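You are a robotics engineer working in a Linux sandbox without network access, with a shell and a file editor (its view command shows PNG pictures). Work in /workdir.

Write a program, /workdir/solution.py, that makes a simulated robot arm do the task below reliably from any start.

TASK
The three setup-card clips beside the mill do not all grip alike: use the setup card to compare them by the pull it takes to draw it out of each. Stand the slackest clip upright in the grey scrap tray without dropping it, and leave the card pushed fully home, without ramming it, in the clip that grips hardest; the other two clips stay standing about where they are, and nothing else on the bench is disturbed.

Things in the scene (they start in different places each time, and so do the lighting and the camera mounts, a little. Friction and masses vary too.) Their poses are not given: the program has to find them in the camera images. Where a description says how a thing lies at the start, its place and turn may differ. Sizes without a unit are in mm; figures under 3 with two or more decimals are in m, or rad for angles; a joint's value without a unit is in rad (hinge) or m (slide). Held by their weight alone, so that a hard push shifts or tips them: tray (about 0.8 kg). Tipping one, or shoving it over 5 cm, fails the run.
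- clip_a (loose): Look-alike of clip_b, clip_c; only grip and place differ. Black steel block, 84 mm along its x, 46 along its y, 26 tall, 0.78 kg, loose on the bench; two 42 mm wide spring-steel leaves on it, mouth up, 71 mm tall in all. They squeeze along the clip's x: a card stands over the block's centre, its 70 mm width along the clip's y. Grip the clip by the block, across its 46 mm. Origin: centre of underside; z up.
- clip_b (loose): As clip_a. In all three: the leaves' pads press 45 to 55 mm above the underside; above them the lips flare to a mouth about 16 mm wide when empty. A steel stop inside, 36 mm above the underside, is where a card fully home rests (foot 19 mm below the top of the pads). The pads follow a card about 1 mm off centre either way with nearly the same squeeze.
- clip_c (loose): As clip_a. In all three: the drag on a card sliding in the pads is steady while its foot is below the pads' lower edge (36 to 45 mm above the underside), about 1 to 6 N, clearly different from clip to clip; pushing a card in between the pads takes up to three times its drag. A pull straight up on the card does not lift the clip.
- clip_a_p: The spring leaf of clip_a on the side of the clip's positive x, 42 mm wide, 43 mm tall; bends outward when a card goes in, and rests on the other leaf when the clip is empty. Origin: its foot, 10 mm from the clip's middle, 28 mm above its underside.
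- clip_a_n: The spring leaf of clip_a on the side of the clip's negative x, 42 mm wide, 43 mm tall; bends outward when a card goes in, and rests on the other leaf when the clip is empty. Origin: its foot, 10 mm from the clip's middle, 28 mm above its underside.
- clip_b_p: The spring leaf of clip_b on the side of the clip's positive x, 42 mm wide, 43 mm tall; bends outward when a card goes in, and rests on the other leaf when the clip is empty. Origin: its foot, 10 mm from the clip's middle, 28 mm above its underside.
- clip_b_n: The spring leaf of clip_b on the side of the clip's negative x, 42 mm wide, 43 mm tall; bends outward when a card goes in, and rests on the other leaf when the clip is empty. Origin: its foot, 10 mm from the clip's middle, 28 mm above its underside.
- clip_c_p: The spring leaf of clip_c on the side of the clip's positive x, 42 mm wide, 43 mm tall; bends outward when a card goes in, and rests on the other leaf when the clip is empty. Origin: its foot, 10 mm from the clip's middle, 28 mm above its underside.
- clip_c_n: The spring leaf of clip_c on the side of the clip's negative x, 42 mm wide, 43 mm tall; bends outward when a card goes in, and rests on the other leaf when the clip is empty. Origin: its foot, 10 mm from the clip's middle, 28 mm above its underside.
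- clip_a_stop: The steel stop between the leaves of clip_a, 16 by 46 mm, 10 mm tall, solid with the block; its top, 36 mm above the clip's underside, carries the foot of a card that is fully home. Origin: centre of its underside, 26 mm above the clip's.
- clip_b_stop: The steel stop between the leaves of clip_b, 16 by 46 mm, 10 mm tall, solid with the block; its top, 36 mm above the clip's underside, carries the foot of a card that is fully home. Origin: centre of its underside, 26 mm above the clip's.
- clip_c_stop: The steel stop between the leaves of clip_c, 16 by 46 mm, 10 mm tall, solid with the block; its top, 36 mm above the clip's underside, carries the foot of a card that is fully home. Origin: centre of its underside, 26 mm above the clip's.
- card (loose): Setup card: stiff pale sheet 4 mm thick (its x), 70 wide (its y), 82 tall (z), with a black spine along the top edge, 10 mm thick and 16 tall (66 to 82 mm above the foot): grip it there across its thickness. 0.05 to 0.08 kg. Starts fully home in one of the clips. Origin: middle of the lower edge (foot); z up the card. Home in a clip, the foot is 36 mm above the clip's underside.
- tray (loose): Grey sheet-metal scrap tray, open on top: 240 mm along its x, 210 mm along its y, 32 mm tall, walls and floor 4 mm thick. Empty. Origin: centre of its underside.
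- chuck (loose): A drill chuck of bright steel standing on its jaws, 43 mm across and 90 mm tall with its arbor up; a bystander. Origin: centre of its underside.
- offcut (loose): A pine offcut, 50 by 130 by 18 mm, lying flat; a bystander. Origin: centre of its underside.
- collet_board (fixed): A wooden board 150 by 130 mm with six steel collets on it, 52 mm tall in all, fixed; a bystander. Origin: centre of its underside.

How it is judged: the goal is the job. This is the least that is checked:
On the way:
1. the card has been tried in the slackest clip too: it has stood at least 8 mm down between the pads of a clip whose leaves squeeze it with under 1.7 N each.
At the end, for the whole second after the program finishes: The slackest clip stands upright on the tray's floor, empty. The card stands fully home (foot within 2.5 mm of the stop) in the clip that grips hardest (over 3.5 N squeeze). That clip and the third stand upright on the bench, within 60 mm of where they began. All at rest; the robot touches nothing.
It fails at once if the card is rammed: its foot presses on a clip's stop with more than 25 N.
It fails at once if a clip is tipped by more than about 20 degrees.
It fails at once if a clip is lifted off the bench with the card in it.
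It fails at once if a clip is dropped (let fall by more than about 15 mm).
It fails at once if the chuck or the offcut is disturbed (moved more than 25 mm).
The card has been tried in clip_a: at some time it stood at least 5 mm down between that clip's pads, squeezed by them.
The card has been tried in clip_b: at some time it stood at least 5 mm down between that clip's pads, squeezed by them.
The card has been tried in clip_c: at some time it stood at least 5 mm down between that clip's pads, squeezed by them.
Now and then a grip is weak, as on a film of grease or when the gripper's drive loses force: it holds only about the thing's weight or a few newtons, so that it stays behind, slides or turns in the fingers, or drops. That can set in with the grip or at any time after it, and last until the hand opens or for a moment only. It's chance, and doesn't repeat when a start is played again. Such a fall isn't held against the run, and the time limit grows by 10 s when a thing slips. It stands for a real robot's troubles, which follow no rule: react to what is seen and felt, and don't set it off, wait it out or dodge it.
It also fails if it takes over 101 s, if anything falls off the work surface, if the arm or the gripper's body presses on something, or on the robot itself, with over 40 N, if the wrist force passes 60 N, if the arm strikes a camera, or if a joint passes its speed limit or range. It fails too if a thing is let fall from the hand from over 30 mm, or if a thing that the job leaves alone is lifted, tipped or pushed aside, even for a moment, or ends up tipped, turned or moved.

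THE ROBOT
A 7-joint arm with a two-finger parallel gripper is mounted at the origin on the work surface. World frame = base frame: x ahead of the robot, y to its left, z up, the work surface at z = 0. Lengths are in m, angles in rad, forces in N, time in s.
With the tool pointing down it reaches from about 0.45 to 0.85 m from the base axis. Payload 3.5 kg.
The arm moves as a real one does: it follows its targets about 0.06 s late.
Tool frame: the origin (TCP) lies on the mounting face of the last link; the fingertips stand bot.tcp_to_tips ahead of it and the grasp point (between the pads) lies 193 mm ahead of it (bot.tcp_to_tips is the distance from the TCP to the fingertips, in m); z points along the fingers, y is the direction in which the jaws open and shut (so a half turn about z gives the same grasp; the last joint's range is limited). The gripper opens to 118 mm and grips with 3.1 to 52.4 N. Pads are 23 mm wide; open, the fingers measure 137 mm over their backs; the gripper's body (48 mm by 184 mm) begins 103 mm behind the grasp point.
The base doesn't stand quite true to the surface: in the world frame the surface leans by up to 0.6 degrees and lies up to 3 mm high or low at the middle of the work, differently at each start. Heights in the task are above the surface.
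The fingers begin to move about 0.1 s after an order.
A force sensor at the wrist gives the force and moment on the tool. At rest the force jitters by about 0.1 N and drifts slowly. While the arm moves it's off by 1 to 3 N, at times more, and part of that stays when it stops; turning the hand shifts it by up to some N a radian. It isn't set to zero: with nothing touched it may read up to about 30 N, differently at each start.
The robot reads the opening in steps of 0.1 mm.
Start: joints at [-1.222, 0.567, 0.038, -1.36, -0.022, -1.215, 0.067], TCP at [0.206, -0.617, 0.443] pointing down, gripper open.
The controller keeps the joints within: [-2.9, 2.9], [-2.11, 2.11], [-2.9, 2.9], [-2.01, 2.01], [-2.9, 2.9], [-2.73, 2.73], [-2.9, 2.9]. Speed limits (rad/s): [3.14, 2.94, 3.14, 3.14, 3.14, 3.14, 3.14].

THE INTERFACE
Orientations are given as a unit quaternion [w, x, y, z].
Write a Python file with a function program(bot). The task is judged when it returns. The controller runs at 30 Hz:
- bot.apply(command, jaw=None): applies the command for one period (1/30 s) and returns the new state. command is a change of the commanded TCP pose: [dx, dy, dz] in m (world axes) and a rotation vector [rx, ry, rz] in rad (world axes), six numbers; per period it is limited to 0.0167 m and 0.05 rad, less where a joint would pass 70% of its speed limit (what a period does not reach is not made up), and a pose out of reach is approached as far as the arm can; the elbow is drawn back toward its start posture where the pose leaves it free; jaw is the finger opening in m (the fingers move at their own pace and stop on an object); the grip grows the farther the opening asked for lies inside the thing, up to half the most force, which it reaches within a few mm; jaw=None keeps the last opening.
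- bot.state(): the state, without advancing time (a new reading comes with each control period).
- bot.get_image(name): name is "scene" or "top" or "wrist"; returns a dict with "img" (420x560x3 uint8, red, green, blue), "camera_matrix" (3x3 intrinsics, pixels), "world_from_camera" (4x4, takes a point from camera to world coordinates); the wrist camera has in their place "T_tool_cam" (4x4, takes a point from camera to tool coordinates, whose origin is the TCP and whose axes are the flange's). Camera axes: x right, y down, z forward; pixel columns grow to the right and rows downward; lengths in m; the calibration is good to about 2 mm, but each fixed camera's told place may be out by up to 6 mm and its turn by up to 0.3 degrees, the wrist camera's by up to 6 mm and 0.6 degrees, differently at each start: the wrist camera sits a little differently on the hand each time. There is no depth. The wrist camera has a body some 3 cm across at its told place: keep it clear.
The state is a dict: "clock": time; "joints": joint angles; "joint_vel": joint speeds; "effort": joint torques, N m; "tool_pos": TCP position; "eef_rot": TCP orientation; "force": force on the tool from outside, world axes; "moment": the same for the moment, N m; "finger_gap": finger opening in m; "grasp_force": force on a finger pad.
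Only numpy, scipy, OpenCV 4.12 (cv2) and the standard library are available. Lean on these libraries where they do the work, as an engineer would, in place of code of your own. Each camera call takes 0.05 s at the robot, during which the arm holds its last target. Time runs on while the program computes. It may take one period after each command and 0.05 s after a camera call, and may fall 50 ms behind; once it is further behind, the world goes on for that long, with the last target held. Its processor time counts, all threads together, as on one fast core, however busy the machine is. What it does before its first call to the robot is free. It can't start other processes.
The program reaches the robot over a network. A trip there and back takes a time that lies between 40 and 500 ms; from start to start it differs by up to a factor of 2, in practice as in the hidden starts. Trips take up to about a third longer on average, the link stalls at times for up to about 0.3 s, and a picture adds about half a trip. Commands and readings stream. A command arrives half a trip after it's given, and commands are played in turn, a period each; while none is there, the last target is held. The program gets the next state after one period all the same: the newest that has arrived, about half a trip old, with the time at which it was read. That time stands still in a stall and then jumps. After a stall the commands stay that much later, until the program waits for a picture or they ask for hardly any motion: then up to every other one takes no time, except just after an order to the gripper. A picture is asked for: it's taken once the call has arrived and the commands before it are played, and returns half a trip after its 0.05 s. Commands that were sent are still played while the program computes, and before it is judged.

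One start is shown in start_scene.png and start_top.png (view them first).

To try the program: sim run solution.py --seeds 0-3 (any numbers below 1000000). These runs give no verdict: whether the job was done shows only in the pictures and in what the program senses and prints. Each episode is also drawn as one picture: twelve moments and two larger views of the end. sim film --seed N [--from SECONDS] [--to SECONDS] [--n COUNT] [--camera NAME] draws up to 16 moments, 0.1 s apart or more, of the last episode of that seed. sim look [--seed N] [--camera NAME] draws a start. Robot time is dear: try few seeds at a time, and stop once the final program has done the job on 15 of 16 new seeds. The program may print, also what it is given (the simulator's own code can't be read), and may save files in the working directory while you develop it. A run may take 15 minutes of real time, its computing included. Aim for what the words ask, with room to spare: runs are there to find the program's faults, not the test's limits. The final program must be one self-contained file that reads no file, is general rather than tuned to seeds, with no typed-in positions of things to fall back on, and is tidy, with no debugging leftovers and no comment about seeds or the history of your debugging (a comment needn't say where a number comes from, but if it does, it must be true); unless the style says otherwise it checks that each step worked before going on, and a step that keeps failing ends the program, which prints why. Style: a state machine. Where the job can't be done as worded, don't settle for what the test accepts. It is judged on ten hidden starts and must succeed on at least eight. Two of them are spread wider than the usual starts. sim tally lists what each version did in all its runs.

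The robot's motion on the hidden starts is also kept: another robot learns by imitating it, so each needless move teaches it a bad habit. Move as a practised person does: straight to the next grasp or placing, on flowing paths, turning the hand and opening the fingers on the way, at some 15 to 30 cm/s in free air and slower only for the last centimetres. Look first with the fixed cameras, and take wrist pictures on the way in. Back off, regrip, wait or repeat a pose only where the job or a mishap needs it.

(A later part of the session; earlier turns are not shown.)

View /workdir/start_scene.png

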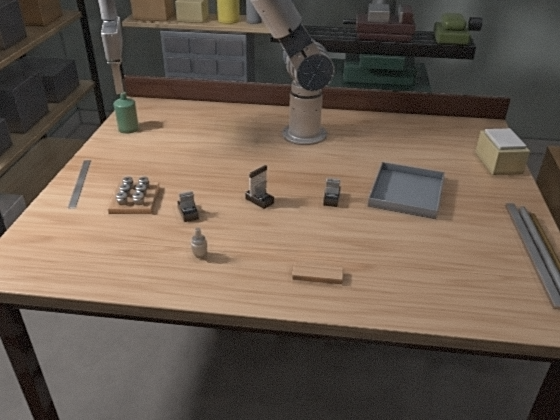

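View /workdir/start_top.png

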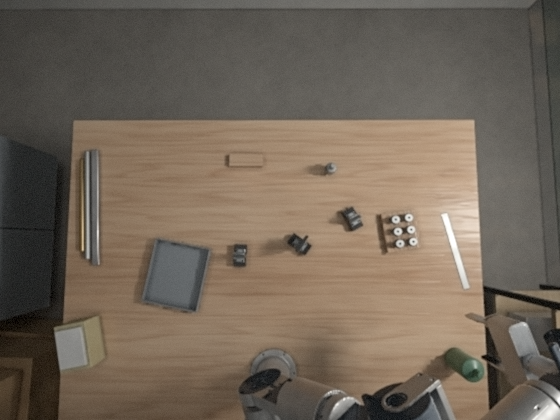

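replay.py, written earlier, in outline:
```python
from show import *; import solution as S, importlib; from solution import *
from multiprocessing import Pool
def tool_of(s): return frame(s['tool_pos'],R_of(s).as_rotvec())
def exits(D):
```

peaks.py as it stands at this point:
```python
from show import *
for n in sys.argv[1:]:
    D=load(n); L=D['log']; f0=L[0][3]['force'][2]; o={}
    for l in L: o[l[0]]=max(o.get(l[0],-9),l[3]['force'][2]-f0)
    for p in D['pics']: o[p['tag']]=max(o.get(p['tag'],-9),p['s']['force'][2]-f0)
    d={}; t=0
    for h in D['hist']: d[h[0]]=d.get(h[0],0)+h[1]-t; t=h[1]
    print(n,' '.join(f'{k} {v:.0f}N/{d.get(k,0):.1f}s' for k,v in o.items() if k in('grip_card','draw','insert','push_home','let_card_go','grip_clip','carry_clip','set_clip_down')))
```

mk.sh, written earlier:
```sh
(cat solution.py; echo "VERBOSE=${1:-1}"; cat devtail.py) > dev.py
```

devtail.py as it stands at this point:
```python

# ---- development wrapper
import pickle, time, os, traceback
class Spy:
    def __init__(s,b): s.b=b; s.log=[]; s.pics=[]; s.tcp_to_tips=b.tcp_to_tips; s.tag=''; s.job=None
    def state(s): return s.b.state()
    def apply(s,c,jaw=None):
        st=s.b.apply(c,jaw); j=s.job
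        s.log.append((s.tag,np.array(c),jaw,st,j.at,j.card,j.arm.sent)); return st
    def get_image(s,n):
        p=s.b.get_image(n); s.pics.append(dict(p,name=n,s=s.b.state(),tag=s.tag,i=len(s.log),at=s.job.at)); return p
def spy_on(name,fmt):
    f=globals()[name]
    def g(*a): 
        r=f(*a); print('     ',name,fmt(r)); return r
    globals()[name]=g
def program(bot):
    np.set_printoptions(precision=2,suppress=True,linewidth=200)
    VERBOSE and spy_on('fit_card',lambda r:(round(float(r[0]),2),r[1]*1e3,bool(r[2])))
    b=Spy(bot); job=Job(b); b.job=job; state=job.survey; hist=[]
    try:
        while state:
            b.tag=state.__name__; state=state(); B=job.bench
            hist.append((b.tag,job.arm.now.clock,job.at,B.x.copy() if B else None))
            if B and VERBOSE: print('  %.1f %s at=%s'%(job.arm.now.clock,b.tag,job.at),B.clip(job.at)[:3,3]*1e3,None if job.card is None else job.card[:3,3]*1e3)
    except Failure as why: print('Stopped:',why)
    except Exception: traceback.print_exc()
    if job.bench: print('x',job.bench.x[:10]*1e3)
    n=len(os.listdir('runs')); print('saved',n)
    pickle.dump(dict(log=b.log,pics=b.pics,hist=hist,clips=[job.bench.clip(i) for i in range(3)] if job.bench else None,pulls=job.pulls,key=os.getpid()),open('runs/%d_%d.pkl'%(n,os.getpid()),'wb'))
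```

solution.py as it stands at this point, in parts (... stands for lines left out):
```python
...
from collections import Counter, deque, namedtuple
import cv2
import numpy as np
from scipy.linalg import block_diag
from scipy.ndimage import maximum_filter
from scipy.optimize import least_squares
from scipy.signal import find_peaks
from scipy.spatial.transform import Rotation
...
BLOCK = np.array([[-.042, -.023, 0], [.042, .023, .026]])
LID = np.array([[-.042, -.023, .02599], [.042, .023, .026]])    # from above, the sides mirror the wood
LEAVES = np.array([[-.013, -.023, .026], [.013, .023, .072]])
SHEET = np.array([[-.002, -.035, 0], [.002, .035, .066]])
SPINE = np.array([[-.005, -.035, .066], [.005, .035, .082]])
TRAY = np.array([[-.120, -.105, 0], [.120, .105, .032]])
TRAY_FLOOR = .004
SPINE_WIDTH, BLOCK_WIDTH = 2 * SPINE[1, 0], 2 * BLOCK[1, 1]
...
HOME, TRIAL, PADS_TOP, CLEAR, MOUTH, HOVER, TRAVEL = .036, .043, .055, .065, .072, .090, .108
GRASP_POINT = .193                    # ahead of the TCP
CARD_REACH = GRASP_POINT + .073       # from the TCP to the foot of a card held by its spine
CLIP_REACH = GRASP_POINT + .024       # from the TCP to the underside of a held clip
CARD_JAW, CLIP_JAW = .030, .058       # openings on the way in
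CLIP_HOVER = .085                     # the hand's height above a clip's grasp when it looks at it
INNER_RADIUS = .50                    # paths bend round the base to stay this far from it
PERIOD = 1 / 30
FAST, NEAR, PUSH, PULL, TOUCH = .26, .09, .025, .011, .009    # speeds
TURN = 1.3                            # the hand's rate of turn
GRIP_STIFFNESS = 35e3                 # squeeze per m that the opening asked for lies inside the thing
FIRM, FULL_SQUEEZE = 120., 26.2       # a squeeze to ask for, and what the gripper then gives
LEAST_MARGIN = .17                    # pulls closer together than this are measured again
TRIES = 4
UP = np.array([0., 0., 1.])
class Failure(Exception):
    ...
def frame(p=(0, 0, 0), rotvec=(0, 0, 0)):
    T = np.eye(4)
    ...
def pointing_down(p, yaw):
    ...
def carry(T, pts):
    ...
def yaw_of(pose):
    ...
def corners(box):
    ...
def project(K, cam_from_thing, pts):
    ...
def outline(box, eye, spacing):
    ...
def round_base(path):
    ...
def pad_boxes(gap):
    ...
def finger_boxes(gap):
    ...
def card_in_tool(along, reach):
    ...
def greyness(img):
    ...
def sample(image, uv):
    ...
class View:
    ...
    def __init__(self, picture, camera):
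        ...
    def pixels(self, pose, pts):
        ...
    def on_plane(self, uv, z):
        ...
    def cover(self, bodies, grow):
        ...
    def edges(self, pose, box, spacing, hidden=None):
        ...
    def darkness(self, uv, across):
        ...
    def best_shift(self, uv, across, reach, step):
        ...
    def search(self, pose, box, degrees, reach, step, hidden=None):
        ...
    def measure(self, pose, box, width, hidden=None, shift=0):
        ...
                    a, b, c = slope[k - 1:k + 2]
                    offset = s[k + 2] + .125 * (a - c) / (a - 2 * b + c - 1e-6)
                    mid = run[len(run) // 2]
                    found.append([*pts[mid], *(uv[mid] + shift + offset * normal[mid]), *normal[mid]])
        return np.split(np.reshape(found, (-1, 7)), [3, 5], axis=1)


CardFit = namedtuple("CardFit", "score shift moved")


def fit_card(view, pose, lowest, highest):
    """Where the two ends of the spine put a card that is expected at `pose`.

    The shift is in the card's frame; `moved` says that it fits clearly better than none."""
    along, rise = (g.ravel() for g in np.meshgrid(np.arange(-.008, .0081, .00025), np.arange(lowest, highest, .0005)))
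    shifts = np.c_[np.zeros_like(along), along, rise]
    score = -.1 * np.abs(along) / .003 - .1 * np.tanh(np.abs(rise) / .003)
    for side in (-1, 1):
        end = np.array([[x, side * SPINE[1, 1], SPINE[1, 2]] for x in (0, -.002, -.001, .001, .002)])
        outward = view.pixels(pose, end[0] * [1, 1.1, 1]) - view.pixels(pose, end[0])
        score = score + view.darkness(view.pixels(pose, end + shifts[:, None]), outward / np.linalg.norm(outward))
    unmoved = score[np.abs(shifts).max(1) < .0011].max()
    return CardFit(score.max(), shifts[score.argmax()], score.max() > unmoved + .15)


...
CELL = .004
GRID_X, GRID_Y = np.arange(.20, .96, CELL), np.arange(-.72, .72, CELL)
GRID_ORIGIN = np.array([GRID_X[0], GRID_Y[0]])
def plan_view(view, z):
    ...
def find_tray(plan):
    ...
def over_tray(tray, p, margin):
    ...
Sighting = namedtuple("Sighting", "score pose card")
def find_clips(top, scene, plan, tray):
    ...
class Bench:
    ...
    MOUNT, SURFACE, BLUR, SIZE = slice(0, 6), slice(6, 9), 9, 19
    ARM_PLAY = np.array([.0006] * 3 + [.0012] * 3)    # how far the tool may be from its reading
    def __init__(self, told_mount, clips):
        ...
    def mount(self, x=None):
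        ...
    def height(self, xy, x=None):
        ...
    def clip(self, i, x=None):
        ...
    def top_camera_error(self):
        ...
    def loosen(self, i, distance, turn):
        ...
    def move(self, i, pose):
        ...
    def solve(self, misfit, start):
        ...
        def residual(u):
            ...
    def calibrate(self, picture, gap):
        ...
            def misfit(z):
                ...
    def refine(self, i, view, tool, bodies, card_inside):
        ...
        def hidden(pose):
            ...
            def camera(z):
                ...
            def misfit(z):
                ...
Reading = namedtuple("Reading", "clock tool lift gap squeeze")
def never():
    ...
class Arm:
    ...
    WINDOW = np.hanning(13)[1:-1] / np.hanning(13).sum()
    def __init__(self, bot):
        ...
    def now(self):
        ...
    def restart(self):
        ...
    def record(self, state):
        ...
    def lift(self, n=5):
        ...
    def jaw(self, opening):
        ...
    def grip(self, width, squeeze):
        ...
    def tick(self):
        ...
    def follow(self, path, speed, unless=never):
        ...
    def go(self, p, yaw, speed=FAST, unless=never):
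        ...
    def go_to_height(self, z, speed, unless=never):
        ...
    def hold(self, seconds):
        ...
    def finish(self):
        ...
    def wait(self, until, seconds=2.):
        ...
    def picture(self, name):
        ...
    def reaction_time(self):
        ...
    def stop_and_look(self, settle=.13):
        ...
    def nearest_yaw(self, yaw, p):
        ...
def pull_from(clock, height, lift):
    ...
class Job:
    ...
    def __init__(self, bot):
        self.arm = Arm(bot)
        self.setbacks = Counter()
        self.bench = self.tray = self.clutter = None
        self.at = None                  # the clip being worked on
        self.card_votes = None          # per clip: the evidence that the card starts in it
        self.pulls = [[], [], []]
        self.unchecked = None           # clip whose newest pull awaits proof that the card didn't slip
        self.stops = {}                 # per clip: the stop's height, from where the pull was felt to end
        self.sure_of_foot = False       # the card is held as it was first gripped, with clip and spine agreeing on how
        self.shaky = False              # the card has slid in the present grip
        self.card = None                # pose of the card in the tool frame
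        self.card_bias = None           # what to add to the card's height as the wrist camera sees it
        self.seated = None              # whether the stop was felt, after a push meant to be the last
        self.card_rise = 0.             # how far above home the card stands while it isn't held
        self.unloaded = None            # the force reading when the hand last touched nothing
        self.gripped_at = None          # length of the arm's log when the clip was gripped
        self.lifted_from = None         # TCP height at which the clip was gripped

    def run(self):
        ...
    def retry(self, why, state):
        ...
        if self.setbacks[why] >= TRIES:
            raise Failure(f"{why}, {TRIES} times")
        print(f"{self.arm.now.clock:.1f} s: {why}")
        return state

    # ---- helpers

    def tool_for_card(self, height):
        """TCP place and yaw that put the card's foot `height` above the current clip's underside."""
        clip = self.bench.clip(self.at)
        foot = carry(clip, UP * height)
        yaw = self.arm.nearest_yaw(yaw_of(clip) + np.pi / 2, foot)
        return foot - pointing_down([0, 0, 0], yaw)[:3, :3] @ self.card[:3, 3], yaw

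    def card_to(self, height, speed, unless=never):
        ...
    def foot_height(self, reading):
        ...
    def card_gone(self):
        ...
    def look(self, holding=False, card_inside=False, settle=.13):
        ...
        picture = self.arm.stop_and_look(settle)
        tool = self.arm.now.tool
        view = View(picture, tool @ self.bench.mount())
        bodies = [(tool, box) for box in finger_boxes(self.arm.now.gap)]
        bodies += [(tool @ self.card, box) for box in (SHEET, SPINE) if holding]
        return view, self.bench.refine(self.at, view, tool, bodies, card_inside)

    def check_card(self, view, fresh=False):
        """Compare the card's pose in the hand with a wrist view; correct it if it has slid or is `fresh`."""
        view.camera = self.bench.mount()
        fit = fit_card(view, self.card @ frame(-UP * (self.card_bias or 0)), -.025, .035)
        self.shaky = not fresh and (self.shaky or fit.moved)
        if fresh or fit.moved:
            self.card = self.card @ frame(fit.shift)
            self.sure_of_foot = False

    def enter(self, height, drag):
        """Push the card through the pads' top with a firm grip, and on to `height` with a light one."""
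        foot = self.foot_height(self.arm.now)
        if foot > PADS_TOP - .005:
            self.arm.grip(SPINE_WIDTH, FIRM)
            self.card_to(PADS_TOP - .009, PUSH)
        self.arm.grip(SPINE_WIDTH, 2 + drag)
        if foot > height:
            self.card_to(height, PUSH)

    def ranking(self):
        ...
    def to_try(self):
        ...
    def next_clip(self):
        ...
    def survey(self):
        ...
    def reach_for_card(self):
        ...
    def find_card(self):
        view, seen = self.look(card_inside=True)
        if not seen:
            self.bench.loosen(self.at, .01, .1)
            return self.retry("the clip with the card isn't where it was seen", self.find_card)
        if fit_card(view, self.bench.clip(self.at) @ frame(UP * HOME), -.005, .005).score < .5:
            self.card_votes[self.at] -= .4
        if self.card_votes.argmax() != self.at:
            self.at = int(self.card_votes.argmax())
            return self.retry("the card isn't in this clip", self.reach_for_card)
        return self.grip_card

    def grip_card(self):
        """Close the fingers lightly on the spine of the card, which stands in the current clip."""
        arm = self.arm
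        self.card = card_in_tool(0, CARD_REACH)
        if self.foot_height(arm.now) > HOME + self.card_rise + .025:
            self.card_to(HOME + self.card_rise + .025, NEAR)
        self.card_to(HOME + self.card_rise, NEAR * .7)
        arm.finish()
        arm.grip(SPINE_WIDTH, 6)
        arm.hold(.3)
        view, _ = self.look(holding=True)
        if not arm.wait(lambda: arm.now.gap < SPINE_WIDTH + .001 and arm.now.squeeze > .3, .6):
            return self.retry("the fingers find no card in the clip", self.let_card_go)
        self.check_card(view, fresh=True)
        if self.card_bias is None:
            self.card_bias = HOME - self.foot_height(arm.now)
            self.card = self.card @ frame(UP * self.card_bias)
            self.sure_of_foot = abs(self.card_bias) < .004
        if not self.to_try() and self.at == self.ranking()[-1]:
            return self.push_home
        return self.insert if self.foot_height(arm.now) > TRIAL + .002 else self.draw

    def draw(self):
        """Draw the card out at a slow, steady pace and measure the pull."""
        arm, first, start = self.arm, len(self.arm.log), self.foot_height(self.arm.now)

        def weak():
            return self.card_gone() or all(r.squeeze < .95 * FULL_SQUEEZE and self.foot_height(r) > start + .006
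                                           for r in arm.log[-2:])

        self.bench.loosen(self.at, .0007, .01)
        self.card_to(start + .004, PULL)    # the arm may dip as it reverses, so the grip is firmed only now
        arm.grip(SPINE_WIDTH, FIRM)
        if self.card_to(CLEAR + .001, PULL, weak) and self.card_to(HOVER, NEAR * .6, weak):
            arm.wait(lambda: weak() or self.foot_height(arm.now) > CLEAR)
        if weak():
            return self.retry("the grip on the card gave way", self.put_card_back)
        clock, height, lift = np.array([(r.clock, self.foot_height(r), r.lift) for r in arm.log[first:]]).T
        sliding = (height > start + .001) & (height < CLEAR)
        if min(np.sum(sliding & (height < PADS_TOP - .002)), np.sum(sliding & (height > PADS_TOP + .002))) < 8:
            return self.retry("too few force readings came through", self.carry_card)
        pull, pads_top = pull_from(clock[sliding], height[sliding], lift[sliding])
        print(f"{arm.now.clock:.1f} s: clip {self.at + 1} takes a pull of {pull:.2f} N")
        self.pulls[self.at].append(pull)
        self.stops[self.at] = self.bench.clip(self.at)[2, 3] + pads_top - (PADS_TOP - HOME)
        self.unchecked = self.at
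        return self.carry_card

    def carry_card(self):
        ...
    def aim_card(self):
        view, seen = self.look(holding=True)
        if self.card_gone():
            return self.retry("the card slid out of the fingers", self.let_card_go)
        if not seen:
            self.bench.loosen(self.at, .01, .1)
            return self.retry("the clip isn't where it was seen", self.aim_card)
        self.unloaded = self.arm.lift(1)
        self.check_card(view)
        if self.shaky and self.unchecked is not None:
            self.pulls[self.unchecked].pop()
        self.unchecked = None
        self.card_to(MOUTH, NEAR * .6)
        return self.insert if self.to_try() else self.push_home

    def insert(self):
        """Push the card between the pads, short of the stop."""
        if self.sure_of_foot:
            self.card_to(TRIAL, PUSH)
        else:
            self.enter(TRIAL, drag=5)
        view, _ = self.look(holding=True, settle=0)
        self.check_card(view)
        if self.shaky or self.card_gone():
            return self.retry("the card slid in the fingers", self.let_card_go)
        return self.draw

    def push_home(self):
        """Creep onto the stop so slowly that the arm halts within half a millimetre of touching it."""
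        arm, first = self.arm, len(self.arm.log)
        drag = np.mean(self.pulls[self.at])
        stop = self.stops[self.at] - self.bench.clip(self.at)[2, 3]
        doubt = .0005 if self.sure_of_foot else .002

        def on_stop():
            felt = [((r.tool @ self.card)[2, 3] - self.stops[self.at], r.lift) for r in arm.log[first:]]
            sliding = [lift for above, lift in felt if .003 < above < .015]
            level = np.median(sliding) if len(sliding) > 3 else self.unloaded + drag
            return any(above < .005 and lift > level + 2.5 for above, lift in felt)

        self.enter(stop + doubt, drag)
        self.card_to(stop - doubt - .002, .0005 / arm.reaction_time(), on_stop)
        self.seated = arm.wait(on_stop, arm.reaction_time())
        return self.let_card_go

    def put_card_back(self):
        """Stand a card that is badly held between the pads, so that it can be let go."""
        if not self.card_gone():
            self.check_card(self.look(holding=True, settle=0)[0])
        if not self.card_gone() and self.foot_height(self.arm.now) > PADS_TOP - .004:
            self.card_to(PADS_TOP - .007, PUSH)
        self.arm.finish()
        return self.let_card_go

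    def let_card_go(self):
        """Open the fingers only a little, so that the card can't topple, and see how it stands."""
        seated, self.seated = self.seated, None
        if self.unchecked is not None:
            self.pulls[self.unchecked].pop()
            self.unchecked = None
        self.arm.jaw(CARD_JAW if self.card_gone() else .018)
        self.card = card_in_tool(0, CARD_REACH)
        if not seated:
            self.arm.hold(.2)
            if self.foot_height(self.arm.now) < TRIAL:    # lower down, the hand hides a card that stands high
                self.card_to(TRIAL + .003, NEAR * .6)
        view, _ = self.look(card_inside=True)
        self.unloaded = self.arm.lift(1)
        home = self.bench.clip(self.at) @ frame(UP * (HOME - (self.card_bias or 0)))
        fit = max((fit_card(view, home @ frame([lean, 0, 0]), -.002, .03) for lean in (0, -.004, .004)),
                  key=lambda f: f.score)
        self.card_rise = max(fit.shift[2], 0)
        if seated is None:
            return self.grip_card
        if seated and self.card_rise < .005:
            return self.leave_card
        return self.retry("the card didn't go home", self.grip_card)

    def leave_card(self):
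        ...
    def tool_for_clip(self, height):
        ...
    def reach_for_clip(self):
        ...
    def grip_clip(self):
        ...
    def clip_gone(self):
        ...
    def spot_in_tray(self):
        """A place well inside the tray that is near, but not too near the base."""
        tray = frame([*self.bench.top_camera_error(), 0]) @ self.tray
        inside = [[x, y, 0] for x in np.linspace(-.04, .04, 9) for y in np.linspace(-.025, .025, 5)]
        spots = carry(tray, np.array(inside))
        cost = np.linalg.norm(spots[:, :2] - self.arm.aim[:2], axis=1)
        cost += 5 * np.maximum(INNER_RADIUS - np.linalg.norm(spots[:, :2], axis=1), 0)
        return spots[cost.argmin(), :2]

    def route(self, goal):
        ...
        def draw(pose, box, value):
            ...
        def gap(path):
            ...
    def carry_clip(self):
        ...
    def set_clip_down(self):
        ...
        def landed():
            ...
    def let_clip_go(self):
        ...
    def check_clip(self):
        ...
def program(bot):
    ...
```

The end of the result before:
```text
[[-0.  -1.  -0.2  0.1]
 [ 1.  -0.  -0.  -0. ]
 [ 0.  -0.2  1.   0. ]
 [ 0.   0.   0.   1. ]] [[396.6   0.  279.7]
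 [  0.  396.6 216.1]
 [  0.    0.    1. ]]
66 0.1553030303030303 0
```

```bash
cd /workdir && cp solution.py sol_v18.py && sh mk.sh 1 && sed 's/^            b.tag=state.__name__; state=state()/            if job.arm.now.clock>19: break\n&/' dev.py > devshort.py && sim run devshort.py --seeds 119 | grep -v drawn | cut -c1-140
cat > t23.py <<'E'
from replay import *
ims=[];n_all=0
for n in [0]+list(range(3,29)):
    D=load(n)
    for p in D['pics'][3:]:
        if p['tag'] not in('find_card','grip_card','aim_card','insert','let_card_go','put_card_back'): continue
        h=[h for h in D['hist'] if h[1]>=p['s']['clock']-1e-6][0]; x0=D['hist'][0][3]
        B=Bench(p['T_tool_cam'],[frame([*x0[10+3*j:12+3*j],0]) for j in range(3)]); B.x=h[3]
        tool=tool_of(p['s']); v=View(p,tool@B.mount()); card=tool@D['log'][p['i']-1][5] if p['tag'] not in('find_card','let_card_go') else B.clip(p['at'])@frame(UP*HOME)
        m=v.cover([(B.clip(j),b) for j in range(3) if j!=p['at'] for b in(BLOCK,LEAVES)],4)
        U=[v.pixels(card,np.array([0,side*.035,.082])).round().astype(int) for side in(-1,1)]; u=max(U,key=lambda u:u[1]); n_all+=1
        if m[min(u[1],419),u[0]]:
            im=cv2.resize(cv2.copyMakeBorder(p['img'],0,60,0,0,0)[u[1]-35:u[1]+35,u[0]-35:u[0]+35,::-1],None,fx=4,fy=4,interpolation=cv2.INTER_CUBIC)
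            im=(255*(im/255.)**.6).astype(np.uint8); cv2.line(im,(0,140),(25,140),(0,255,0)); cv2.putText(im,'%d %s'%(n,p['tag']),(3,15),0,.5,(0,255,255)); ims.append(im)
print(len(ims),n_all)
while len(ims)%5: ims.append(0*ims[0])
cv2.imwrite('m.png',np.vstack([np.hstack(ims[k:k+5]) for k in range(0,len(ims),5)]))
E
python3 t23.py
```

View /workdir/m.png

```text
seed 119: ran (21.8 s, 0.19 s of it while the program computed)
  peaks (forces smoothed over 0.04 s; joint_speed as a share of its limit): {'wrist_N': 6.86, 'joint_speed': 0.28}
  printed:
      0.5 survey at=1 [485.88 132.42   0.  ] None
      3.9 reach_for_card at=1 [485.88 132.42   0.  ] [  0.   0. 266.]
          fit_card (1.34, array([ 0. ,  2. , -1.5]), False)
      4.7 find_card at=1 [486.91 122.96  -1.96] [  0.   0. 266.]
          fit_card (1.26, array([ 0.  , -0.25,  0.  ]), False)
      6.4 grip_card at=1 [486.75 123.45  -1.92] [ -0.25   0.   265.81]
    9.6 s: clip 2 takes a pull of 0.95 N
      9.6 draw at=1 [486.75 123.45  -1.92] [ -0.25   0.   265.81]
      10.9 carry_card at=2 [514.3    1.22  -1.81] [ -0.25   0.   265.81]
          fit_card (1.0, array([ 0.  , -0.25, -1.  ]), False)
      12.0 aim_card at=2 [515.06   0.33  -2.26] [ -0.25   0.   265.81]
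          fit_card (0.83, array([0., 2., 8.]), False)
      13.7 insert at=2 [515.26   0.78  -2.65] [ -0.25   0.   265.81]
    16.2 s: clip 3 takes a pull of 0.29 N
      16.2 draw at=2 [515.26   0.78  -2.65] [ -0.25   0.   265.81]
      17.6 carry_card at=0 [ 526.68 -264.89   -3.48] [ -0.25   0.   265.81]
          fit_card (1.04, array([ 0.  , -0.25, -1.  ]), False)
      18.6 aim_card at=0 [ 526.33 -264.19   -2.59] [ -0.25   0.   265.81]
          fit_card (0.99, array([ 0.  , -0.25, -1.  ]), False)
      20.4 insert at=0 [ 526.57 -264.24   -2.84] [ -0.25   0.   265.81]
    x [ -2.4   -7.04   0.95   2.71  -1.73  -8.39  -2.53   1.66   1.55 226.4 ]
    saved 28
1 run
Traceback (most recent call last):
  File "/workdir/t23.py", line 7, in <module>
    h=[h for h in D['hist'] if h[1]>=p['s']['clock']-1e-6][0]; x0=D['hist'][0][3]
      ~~~~~~~~~~~~~~~~~~~~~~~~~~~~~~~~~~~~~~~~~~~~~~~~~~~~^^^
IndexError: list index out of range
```

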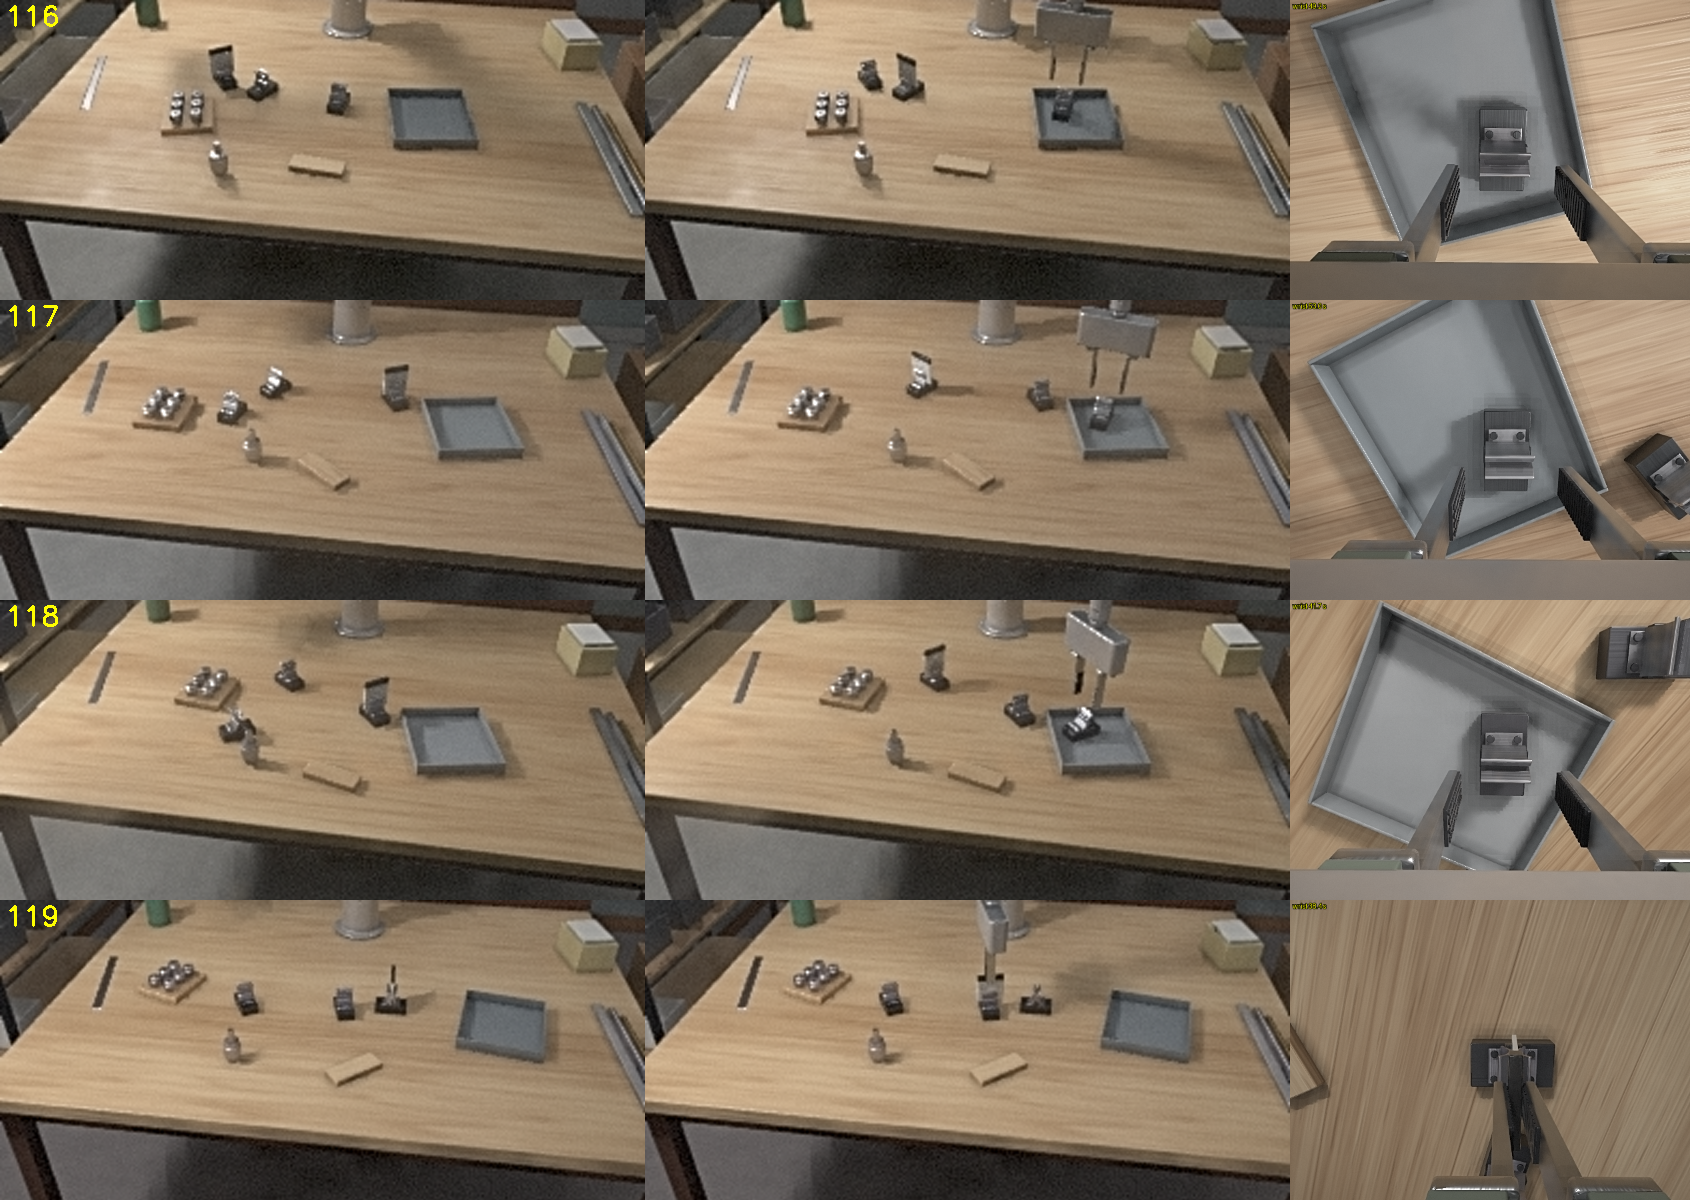

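```bash
cd /workdir && sed -i "s/h=\[h for h in D\['hist'\] if h\[1\]>=p\['s'\]\['clock'\]-1e-6\]\[0\]/h=([h for h in D['hist'] if h[1]>=p['s']['clock']-1e-6]+D['hist'][-1:])[0]/" t23.py && python3 t23.py
```

View /workdir/m.png

```text
9 199
```

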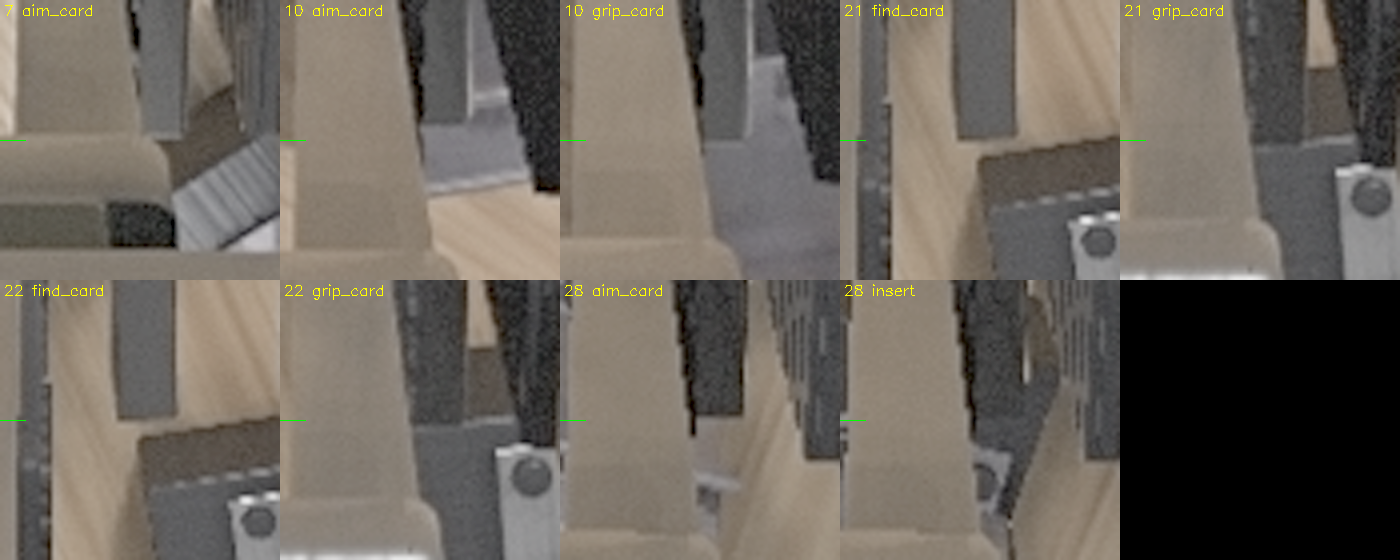

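```bash
cd /workdir && python3 - <<'E'
s=open('solution.py').read()
def rep(a,b):
    global s
    assert s.count(a)==1,a
    s=s.replace(a,b)
rep('''def fit_card(view, pose, lowest, highest):
    """Where the two ends of the spine put a card that is expected at `pose`.

    The shift is in the card's frame; `moved` says that it fits clearly better than none."""
''','''def fit_card(view, pose, lowest, highest, backdrop, height_known):
    """Where the two ends of the spine put a card that is expected at `pose`.

    An end can't be trusted against the dark things of the `backdrop` mask. The other end alone then
    gives the card's rise or, if the height is known, its shift along the spine.
    The shift is in the card's frame; `moved` says that it fits clearly better than none."""
''')
rep('''    for side in (-1, 1):
        end = np''','''    unseen = .45 - .3 * np.abs(rise if height_known else along) / .001
    for side in (-1, 1):
        end = np''')
rep('''        score = score + view.darkness(view.pixels(pose, end + shifts[:, None]), outward / np.linalg.norm(outward))
''','''        uv = view.pixels(pose, end + shifts[:, None])
        score += np.where(sample(backdrop, uv).any(-1), unseen, view.darkness(uv, outward / np.linalg.norm(outward)))
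''')
rep('''    def check_card(self, view, fresh=False):''','''    def see_card(self, view, pose, lowest, highest):
        """Fit the card in a wrist view. Until it's first gripped, it is known to stand home."""
        others = [(self.bench.clip(i), box) for i in {0, 1, 2} - {self.at} for box in (BLOCK, LEAVES)]
        backdrop = view.cover([*others, (self.tray_pose(), TRAY)], 8)
        as_seen = pose @ frame(-UP * (self.card_bias or 0))
        return fit_card(view, as_seen, lowest, highest, backdrop, height_known=self.card_bias is None)

    def check_card(self, view, fresh=False):''')
rep('''        view.camera = self.bench.mount()
        fit = fit_card(view, self.card @ frame(-UP * (self.card_bias or 0)), -.025, .035)
''','''        view.camera = self.arm.now.tool @ self.bench.mount()
        fit = self.see_card(view, self.arm.now.tool @ self.card, -.025, .035)
''')
rep('''        if fit_card(view, self.bench.clip(self.at) @ frame(UP * HOME), -.005, .005).score < .5:''',
'''        if self.see_card(view, self.bench.clip(self.at) @ frame(UP * HOME), -.005, .005).score < .6:''')
rep('''        home = self.bench.clip(self.at) @ frame(UP * (HOME - (self.card_bias or 0)))
        fit = max((fit_card(view, home @ frame([lean, 0, 0]), -.002, .03) for lean in (0, -.004, .004)),
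''','''        home = self.bench.clip(self.at) @ frame(UP * HOME)
        fit = max((self.see_card(view, home @ frame([lean, 0, 0]), -.002, .03) for lean in (0, -.004, .004)),
''')
rep('''        tray = frame([*self.bench.top_camera_error(), 0]) @ self.tray
        inside''','''        inside''')
rep("spots = carry(tray, np.array(inside))","spots = carry(self.tray_pose(), np.array(inside))")
rep('''    def tool_for_card(self, height):''','''    def tray_pose(self):
        return frame([*self.bench.top_camera_error(), 0]) @ self.tray

    def tool_for_card(self, height):''')
rep('''        """Push the card through the pads' top with a firm grip, and on to `height` with a light one."""''',
'''        """Push the card between the pads and on to `height`, gripping lightly wherever it might meet the stop."""''')
rep('''            self.arm.grip(SPINE_WIDTH, FIRM)
            self.card_to(PADS_TOP - .009, PUSH)
        self.arm.grip(SPINE_WIDTH, 2 + drag)''','''            self.arm.grip(SPINE_WIDTH, FIRM if self.sure_of_foot else 7)
            self.card_to(PADS_TOP - .009, PUSH)
        self.arm.grip(SPINE_WIDTH, 2 + drag)''')
rep("            self.card_to(PADS_TOP - .007, PUSH)\n","            self.enter(PADS_TOP - .009, drag=5)\n")
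rep("self.card_to(stop - doubt - .002,","self.card_to(stop - 3 * doubt - .001,")
open('solution.py','w').write(s)
E
python3 -m pyflakes solution.py
cat > t24.py <<'E'
from replay import *; import sol_v18 as O
def one(n):
    D=load(n); out=[]; J=Job.__new__(Job); top=View(D['pics'][0],D['pics'][0]['world_from_camera']); J.tray=find_tray(plan_view(top,.032)); J.card_bias=None; N=0
    for p in D['pics'][3:]:
        tag=p['tag']
        if tag not in('find_card','grip_card','aim_card','insert','let_card_go','put_card_back'): continue
        h=([h for h in D['hist'] if h[1]>=p['s']['clock']-1e-6]+D['hist'][-1:])[0]; x0=D['hist'][0][3]
        B=J.bench=Bench(p['T_tool_cam'],[frame([*x0[10+3*j:12+3*j],0]) for j in range(3)]); B.x=h[3]; J.at=p['at']
        tool=tool_of(p['s']); v=View(p,tool@B.mount()); free=tag in('find_card','let_card_go')
        pose=B.clip(J.at)@frame(UP*HOME) if free else tool@D['log'][p['i']-1][5]
        r=(-.005,.005) if tag=='find_card' else (-.002,.03) if free else (-.025,.035)
        a=O.fit_card(v,pose@frame(-UP*(J.card_bias or 0)),*r); b=J.see_card(v,pose,*r); N+=1
        if a.moved!=b.moved or np.abs(a.shift-b.shift).max()>1e-4 or abs(a.score-b.score)>.01: out.append('%d %-12s old %.2f %s %d  new %.2f %s %d'%(n,tag,a.score,a.shift[1:]*1e3,a.moved,b.score,b.shift[1:]*1e3,b.moved))
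        if tag=='grip_card' and J.card_bias is None: J.card_bias=HOME-((pose@frame(b.shift))[2,3]-B.clip(J.at)[2,3]); out.append('%d bias %.1f'%(n,J.card_bias*1e3))
    return out,N
R=Pool(4).map(one,[0]+list(range(3,29)))
print('\n'.join(l for o,_ in R for l in o if 'bias' not in l)); print([l.split()[-1] for o,_ in R for l in o if 'bias' in l],sum(n for _,n in R))
E
python3 t24.py
```

```text
7 aim_card     old 0.89 [-0.2 -1. ] 0  new 1.14 [0. 0.] 0
9 aim_card     old 0.74 [0. 0.] 0  new 0.97 [0.  0.5] 0
9 insert       old 1.27 [0. 0.] 0  new 0.99 [0.  0.5] 0
9 aim_card     old 0.96 [0. 0.] 0  new 0.96 [0.  0.5] 0
10 aim_card     old 0.87 [1.5 2. ] 0  new 1.04 [ 0. -5.] 1
10 grip_card    old 0.72 [-1.2  0.5] 0  new 1.01 [0.  5.5] 1
11 aim_card     old 1.42 [ 0.  -0.5] 0  new 1.09 [0. 0.] 0
11 insert       old 1.17 [ 0.  -0.5] 0  new 1.11 [0. 0.] 0
17 aim_card     old 0.20 [  7.5 -19. ] 1  new 0.47 [0. 0.] 0
17 let_card_go  old 0.25 [-3. -1.] 1  new 0.27 [ 0.3 29.5] 1
20 aim_card     old 1.18 [0. 0.] 0  new 0.90 [0. 0.] 0
21 find_card    old 1.02 [-0.2 -1. ] 0  new 0.91 [-1. -0.] 0
21 grip_card    old 0.68 [-3.5 -4. ] 0  new 0.88 [-2.2  0. ] 1
21 aim_card     old 1.03 [ 0.3 -3.5] 1  new 0.89 [ 0.  -4.5] 1
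22 find_card    old 1.02 [-0.2 -1. ] 0  new 0.91 [-1. -0.] 0
22 grip_card    old 0.68 [-3.5 -4. ] 0  new 0.89 [-2.2  0. ] 1
22 aim_card     old 1.05 [ 0.3 -3.5] 1  new 0.91 [ 0.  -4.5] 1
24 aim_card     old 0.80 [0. 0.] 0  new 0.93 [0. 0.] 0
24 insert       old 0.87 [-0.2 -1. ] 0  new 0.97 [0. 0.] 0
28 aim_card     old 1.00 [-0.2 -1. ] 0  new 1.00 [0. 0.] 0
28 insert       old 0.83 [2. 8.] 0  new 1.00 [0. 0.] 0
['1.4', '0.2', '2.4', '-0.1', '0.9', '1.2', '0.4', '0.5', '3.4', '1.5', '0.3', '2.0', '1.6', '2.5', '1.5', '0.8', '6.6', '0.5', '0.9', '-0.0', '-0.0', '2.5', '0.5', '4.2', '2.7', '4.6', '0.2'] 199
```

```bash
cd /workdir && python3 - <<'E'
s=open('solution.py').read()
def rep(a,b):
    global s
    assert s.count(a)==1,a
    s=s.replace(a,b)
rep('"score shift moved")','"score shift moved both_ends")')
rep('''    for side in (-1, 1):
        end = np''','''    both_ends = np.ones(len(shifts), bool)
    for side in (-1, 1):
        end = np''')
rep('''        score += np.where(sample(backdrop, uv).any(-1), unseen, view.darkness(uv, outward / np.linalg.norm(outward)))
''','''        clear = ~sample(backdrop, uv).any(-1)
        score += np.where(clear, view.darkness(uv, outward / np.linalg.norm(outward)), unseen)
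        both_ends &= clear
''')
rep('''    unmoved = score[np.abs(shifts).max(1) < .0011].max()
    return CardFit(score.max(), shifts[score.argmax()], score.max() > unmoved + .15)
''','''    best, unmoved = score.argmax(), score[np.abs(shifts).max(1) < .0011].max()
    return CardFit(score[best], shifts[best], score[best] > unmoved + .15, both_ends[best])
''')
rep('''        """Fit the card in a wrist view. Until it's first gripped, it is known to stand home."""
''','')
rep("height_known=self.card_bias is None)","height_known=self.untouched)")
rep('''        self.shaky = not fresh and (self.shaky or fit.moved)
''','''        rise = fit.shift[2]
        if self.untouched or (self.card_bias is None and self.sure_of_foot and not fresh and abs(rise) < .005):
            # The card's height is known, so a rise is the camera's error; only both ends together show it.
            self.card = self.card @ frame(fit.shift - UP * rise)
            self.card_bias = -rise if fit.both_ends else None
            self.sure_of_foot, self.untouched = abs(rise) < .004, False
            return
        self.shaky = not fresh and (self.shaky or fit.moved)
''')
rep('''        self.check_card(view, fresh=True)
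        if self.card_bias is None:
            self.card_bias = HOME - self.foot_height(arm.now)
            self.card = self.card @ frame(UP * self.card_bias)
            self.sure_of_foot = abs(self.card_bias) < .004
''','''        if self.untouched:
            self.card = self.card @ frame(UP * (HOME - self.foot_height(arm.now)))
        self.check_card(view, fresh=True)
''')
rep('''        self.sure_of_foot = False       # the card''','''        self.untouched = True           # the card still stands home, as at the start
        self.sure_of_foot = False       # the card''')
rep("self.enter(TRIAL, drag=5)","self.enter(TRIAL - .002, drag=5)")
rep("> TRIAL + .002 else","> TRIAL + .001 else")
open('solution.py','w').write(s)
E
python3 -m pyflakes solution.py
cat > t25.py <<'E'
from replay import *; from types import SimpleNamespace as NS
def one(n):
    D=load(n); out=[]; J=Job.__new__(Job); top=View(D['pics'][0],D['pics'][0]['world_from_camera']); J.tray=find_tray(plan_view(top,.032))
    J.card_bias=None; J.untouched=True; J.sure_of_foot=J.shaky=False
    for p in D['pics'][3:]:
        tag=p['tag']
        if tag not in('find_card','grip_card','aim_card','insert','let_card_go','put_card_back'): continue
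        h=([h for h in D['hist'] if h[1]>=p['s']['clock']-1e-6]+D['hist'][-1:])[0]; x0=D['hist'][0][3]
        B=J.bench=Bench(p['T_tool_cam'],[frame([*x0[10+3*j:12+3*j],0]) for j in range(3)]); B.x=h[3]; J.at=p['at']
        tool=tool_of(p['s']); v=View(p,tool@B.mount()); J.arm=NS(now=NS(tool=tool)); F=[]
        def see(*a): F.append(Job.see_card(J,*a)); return F[-1]
        J.see_card=see; home=B.clip(J.at)@frame(UP*HOME)
        if tag=='find_card': f=see(v,home,-.005,.005); out.append('F%.2f'%f.score); continue
        if tag=='let_card_go': f=max((see(v,home@frame([l,0,0]),-.002,.03) for l in(0,-.004,.004)),key=lambda f:f.score); out.append('L%.1f%s'%(f.shift[2]*1e3,'*'*(not f.both_ends))); continue
        if tag=='grip_card':
            J.card=card_in_tool(0,CARD_REACH)
            if J.untouched: J.card=J.card@frame(UP*(HOME-J.foot_height(J.arm.now)))
        J.check_card(v,tag=='grip_card'); f=F[-1]
        out.append('%s(%.1f,%.1f)%s%s'%(tag[0],*f.shift[1:]*1e3,'*'*(not f.both_ends),'!!'*bool(J.shaky)))
    return '%d '%n+' '.join(out)+' bias %s sure %d'%(J.card_bias and round(J.card_bias*1e3,1),J.sure_of_foot)
print('\n'.join(Pool(4).map(one,[0]+list(range(3,29)))))
E
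python3 t25.py
```

```text
0 F1.39 g(3.5,-1.5) a(0.3,0.0) i(0.3,0.0) a(0.0,0.0) i(0.0,0.0) a(0.3,0.0) bias 1.5 sure 1
3 F1.08 g(-1.0,0.0) a(0.0,0.0) i(0.0,0.0) a(0.0,0.0) i(0.0,0.0) a(0.0,0.0) bias -0.0 sure 1
4 F1.03 g(0.3,-2.5) a(0.0,0.0) i(0.0,0.0) a(0.0,0.0) i(0.0,0.0) a(0.0,0.0) g(0.3,2.0) bias 2.5 sure 0
5 F1.28 g(-1.0,0.0) a(0.0,0.0) i(0.0,0.0) a(0.0,0.0) i(0.0,0.0) a(0.0,0.0) i(0.0,0.0) a(0.0,0.0) bias -0.0 sure 1
6 F1.21 g(-2.7,-1.0) a(-0.2,-0.5) i(0.0,0.0) a(0.0,0.0) i(0.0,0.0) a(-0.2,-1.0) i(-0.2,-1.0) a(-0.2,-1.0) i(-0.2,-1.0) a(-0.2,-1.0) bias 1.0 sure 1
7 F1.17 g(-1.7,-1.5) a(0.0,0.0) i(0.0,0.0) a(0.0,0.5)* i(0.0,0.0) a(0.0,0.0) bias 1.5 sure 1
8 F1.43 g(0.5,-0.5) a(0.0,0.0) i(0.0,0.0) a(0.0,0.0) i(0.0,0.0) a(0.0,0.0) bias 0.5 sure 1
9 F1.30 g(-2.7,-0.5) a(0.0,0.5)* i(0.0,0.5)* a(0.0,0.0) i(0.0,0.0) a(0.0,0.5)* bias 0.5 sure 1
10 F1.25 g(1.8,-3.0) a(0.0,-4.0)* g(0.0,5.0)* a(-2.2,-5.5)!! i(0.0,0.0)!! a(1.3,1.5)!! i(1.3,1.5)!! a(1.3,1.5)!! bias 3.0 sure 0
11 F1.10 g(-3.7,-1.5) a(-0.5,-4.0)!! g(-2.2,-0.5) a(0.0,2.0) i(0.0,2.0) a(0.0,1.5)* i(0.0,1.5)* a(0.3,2.5) bias 1.5 sure 0
12 F1.03 g(-1.0,-0.5) a(0.0,0.0) i(0.0,0.0) a(0.0,0.0) i(0.0,0.0) a(0.0,0.0) bias 0.5 sure 1
13 F1.06 g(-1.5,-1.0) a(0.0,0.0) i(0.0,0.0) a(0.0,0.0) i(0.0,0.0) a(0.0,0.0) L2.0 bias 1.0 sure 1
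14 F0.97 g(-4.0,-1.5) a(0.0,0.0) i(0.0,0.0) a(0.0,0.0) i(0.0,0.0) a(0.0,0.0) L1.0 bias 1.5 sure 1
15 F1.10 g(1.8,-2.5) a(1.0,1.0) i(1.0,1.0) p(0.8,-3.5)!! L7.0 g(1.3,-1.0) i(0.0,0.0) a(0.0,0.0) i(0.0,0.0) a(0.0,0.0) L2.0 bias 2.5 sure 0
16 F1.36 g(3.0,-1.5) a(0.0,0.0) i(0.0,0.0) a(0.5,0.0) i(0.0,-0.5) a(-0.2,-1.0) L-0.5 bias 1.5 sure 1
17 F0.95 g(-3.7,-0.5) a(0.0,0.0)* i(0.0,21.0)*!! L0.0 g(-1.5,-25.0) L0.0 bias 0.5 sure 0
18 F0.76 g(-3.0,-6.5) p(0.0,25.0) L20.5 bias 6.5 sure 0
19 F0.94 g(-4.2,-0.5) p(0.0,-15.0)!! L29.5 bias 0.5 sure 0
20 F0.94 g(-4.2,-1.0) p(-0.2,-16.0)!! L2.5 g(-2.0,0.0) a(0.0,0.0)* i(-0.7,15.0)!! L23.5 g(-1.2,0.0) i(0.0,0.0) a(0.0,-0.5) i(0.0,-0.5) a(0.0,-0.5) L23.0 bias 1.0 sure 0
21 F0.91 g(-2.2,0.0)* a(0.0,0.0)* i(-1.0,-3.5) a(1.3,1.5) i(1.3,1.5) a(1.3,1.5) L26.0 bias 3.5 sure 1
22 F0.91 g(-2.2,0.0)* a(0.0,0.5)* i(-1.0,-3.5) a(1.3,1.5) i(1.3,1.5) a(1.3,1.5) L26.5 g(2.0,-0.5) L2.0 bias 3.5 sure 0
23 F1.12 g(1.8,-2.5) a(0.0,0.0) i(0.0,0.0) a(0.0,0.0) i(0.0,0.0) a(0.0,0.0) L1.0 bias 2.5 sure 1
24 F1.04 g(0.0,-0.5) a(-0.2,-1.0) i(0.0,0.0) a(0.0,0.0)* i(0.0,0.0)* a(-0.2,-1.0) L0.0 bias 0.5 sure 1
25 F1.12 g(1.3,-5.0) bias 5.0 sure 0
26 F1.28 g(-2.5,-2.5) bias 2.5 sure 1
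27 F1.27 g(-0.5,-4.0) bias 4.0 sure 1
28 F1.35 g(-0.2,0.0) a(0.0,0.0)* i(0.0,0.0)* a(-0.2,-1.5) i(0.0,-0.5) bias -0.0 sure 1
```

```bash
cd /workdir && sh mk.sh 1 && python3 - <<'E'
s=open('dev.py').read()
s=s.replace("            b.tag=state.__name__; state=state()","            if state.__name__=='draw' and job.at==2 and not hasattr(job,'forced'): job.forced=1; state=job.let_card_go\n            b.tag=state.__name__; state=state()")
open('devshort.py','w').write(s)
E
sim run devshort.py --seeds 119 | grep -v drawn | cut -c1-140; python3 peaks.py 29
```

```text
seed 119: ran (6.04 s, 0.18 s of it while the program computed)
  peaks (forces smoothed over 0.04 s; joint_speed as a share of its limit): {'wrist_N': 3.14, 'joint_speed': 0.2}
  printed:
    Traceback (most recent call last):
      File "/workdir/devshort.py", line 1018, in program
        b.tag=state.__name__; state=state(); B=job.bench
                                    ~~~~~^^
      File "/workdir/devshort.py", line 704, in find_card
        if self.see_card(view, self.bench.clip(self.at) @ frame(UP * HOME), -.005, .005).score < .6:
           ~~~~~~~~~~~~~^^^^^^^^^^^^^^^^^^^^^^^^^^^^^^^^^^^^^^^^^^^^^^^^^^^^^^^^^^^^^^^^
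      File "/workdir/devshort.py", line 628, in see_card
        return fit_card(view, as_seen, lowest, highest, backdrop, height_known=self.untouched)
    TypeError: spy_on.<locals>.g() got an unexpected keyword argument 'height_known'
      0.5 survey at=1 [485.88 132.42   0.  ] None
      3.9 reach_for_card at=1 [485.88 132.42   0.  ] [  0.   0. 266.]
    x [ -2.43  -6.94   0.94   3.34  -1.57  -8.42  -1.77   0.12  -1.13 217.35]
    saved 29
1 run
29
```

```bash
cd /workdir && sed -i 's/def g(\*a): /def g(*a,**k): /; s/r=f(\*a);/r=f(*a,**k);/; s/bool(r\[2\])))/bool(r[2]),bool(r[3])))/' devtail.py devshort.py && sim run devshort.py --seeds 119 | grep -v drawn | cut -c1-140; python3 peaks.py 30
```

```text
seed 119: ran (41.87 s, 0.14 s of it while the program computed)
  peaks (forces smoothed over 0.04 s; joint_speed as a share of its limit): {'wrist_N': 14.33, 'joint_speed': 0.28}
  printed:
      0.5 survey at=1 [485.88 132.42   0.  ] None
      3.9 reach_for_card at=1 [485.88 132.42   0.  ] [  0.   0. 266.]
          fit_card (1.34, array([ 0. ,  2. , -1.5]), True, True)
      4.7 find_card at=1 [486.9  122.97  -1.95] [  0.   0. 266.]
          fit_card (1.25, array([ 0.  , -0.25,  0.  ]), False, True)
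      6.4 grip_card at=1 [486.74 123.45  -1.92] [ -0.25   0.   265.82]
    9.6 s: clip 2 takes a pull of 0.95 N
      9.6 draw at=1 [486.74 123.45  -1.92] [ -0.25   0.   265.82]
      11.0 carry_card at=2 [514.29   1.22  -1.82] [ -0.25   0.   265.82]
          fit_card (1.0, array([0., 0., 0.]), False, False)
      12.0 aim_card at=2 [515.04   0.3   -2.31] [ -0.25   0.   265.82]
          fit_card (0.99, array([0., 0., 0.]), False, False)
      13.7 insert at=2 [515.23   0.78  -2.74] [ -0.25   0.   265.82]
          fit_card (0.84, array([0. , 0. , 8.5]), True, False)
          fit_card (0.82, array([0., 0., 6.]), True, False)
          fit_card (0.59, array([0. , 0. , 8.5]), False, False)
      14.2 let_card_go at=2 [515.07   0.94  -3.01] [  0.   0. 266.]
          fit_card (0.9, array([ 0. ,  0. , -2.5]), False, False)
      15.2 grip_card at=2 [515.2    1.02  -2.94] [  0.    0.  268.5]
    17.9 s: clip 3 takes a pull of 0.21 N
      17.9 draw at=2 [515.2    1.02  -2.94] [  0.    0.  268.5]
      19.3 carry_card at=0 [ 526.61 -264.79   -4.01] [  0.    0.  268.5]
          fit_card (1.04, array([ 0.  , -0.75, -2.5 ]), False, True)
      20.4 aim_card at=0 [ 526.04 -263.68   -3.52] [  0.    0.  268.5]
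          fit_card (0.98, array([ 0.  , -0.75, -2.5 ]), False, True)
      22.2 insert at=0 [ 526.3  -263.78   -3.27] [  0.    0.  268.5]
    25.0 s: clip 1 takes a pull of 1.82 N
      25.0 draw at=0 [ 526.3  -263.78   -3.27] [  0.    0.  268.5]
      25.0 carry_card at=0 [ 526.3  -263.78   -3.27] [  0.    0.  268.5]
          fit_card (1.08, array([ 0.  , -0.75, -2.5 ]), False, True)
      26.0 aim_card at=0 [ 526.14 -263.82   -3.1 ] [  0.    0.  268.5]
      29.8 push_home at=0 [ 526.14 -263.82   -3.1 ] [  0.    0.  268.5]
          fit_card (1.08, array([ 0.  , -1.75, -1.5 ]), True, True)
          fit_card (0.61, array([ 0. , -4.5,  2.5]), True, True)
          fit_card (0.68, array([ 0.  , -1.75, -1.5 ]), True, True)
      30.6 let_card_go at=0 [ 526.03 -263.7    -3.  ] [  0.   0. 266.]
      31.0 leave_card at=2 [515.21   1.15  -2.54] [  0.   0. 266.]
      32.4 reach_for_clip at=2 [515.21   1.15  -2.54] [  0.   0. 266.]
      34.8 grip_clip at=2 [514.73   0.37  -2.52] [  0.   0. 266.]
      37.6 carry_clip at=2 [514.73   0.37  -2.52] [  0.   0. 266.]
      39.9 set_clip_down at=2 [570.47 379.76  -1.92] [  0.   0. 266.]
    40.5 s: done; clip 3 is in the tray and the card in clip 1
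      40.5 check_clip at=2 [570.47 379.76  -1.92] [  0.   0. 266.]
    x [ -2.41  -7.     0.94   3.05  -1.65  -8.31  -2.58   0.76   1.47 329.07]
    saved 30
1 run
30 grip_card 2N/2.7s draw 2N/8.7s insert 11N/3.5s let_card_go 7N/1.3s push_home 5N/3.8s grip_clip 7N/2.4s carry_clip 8N/2.8s set_clip_down 15N/2.4s
```

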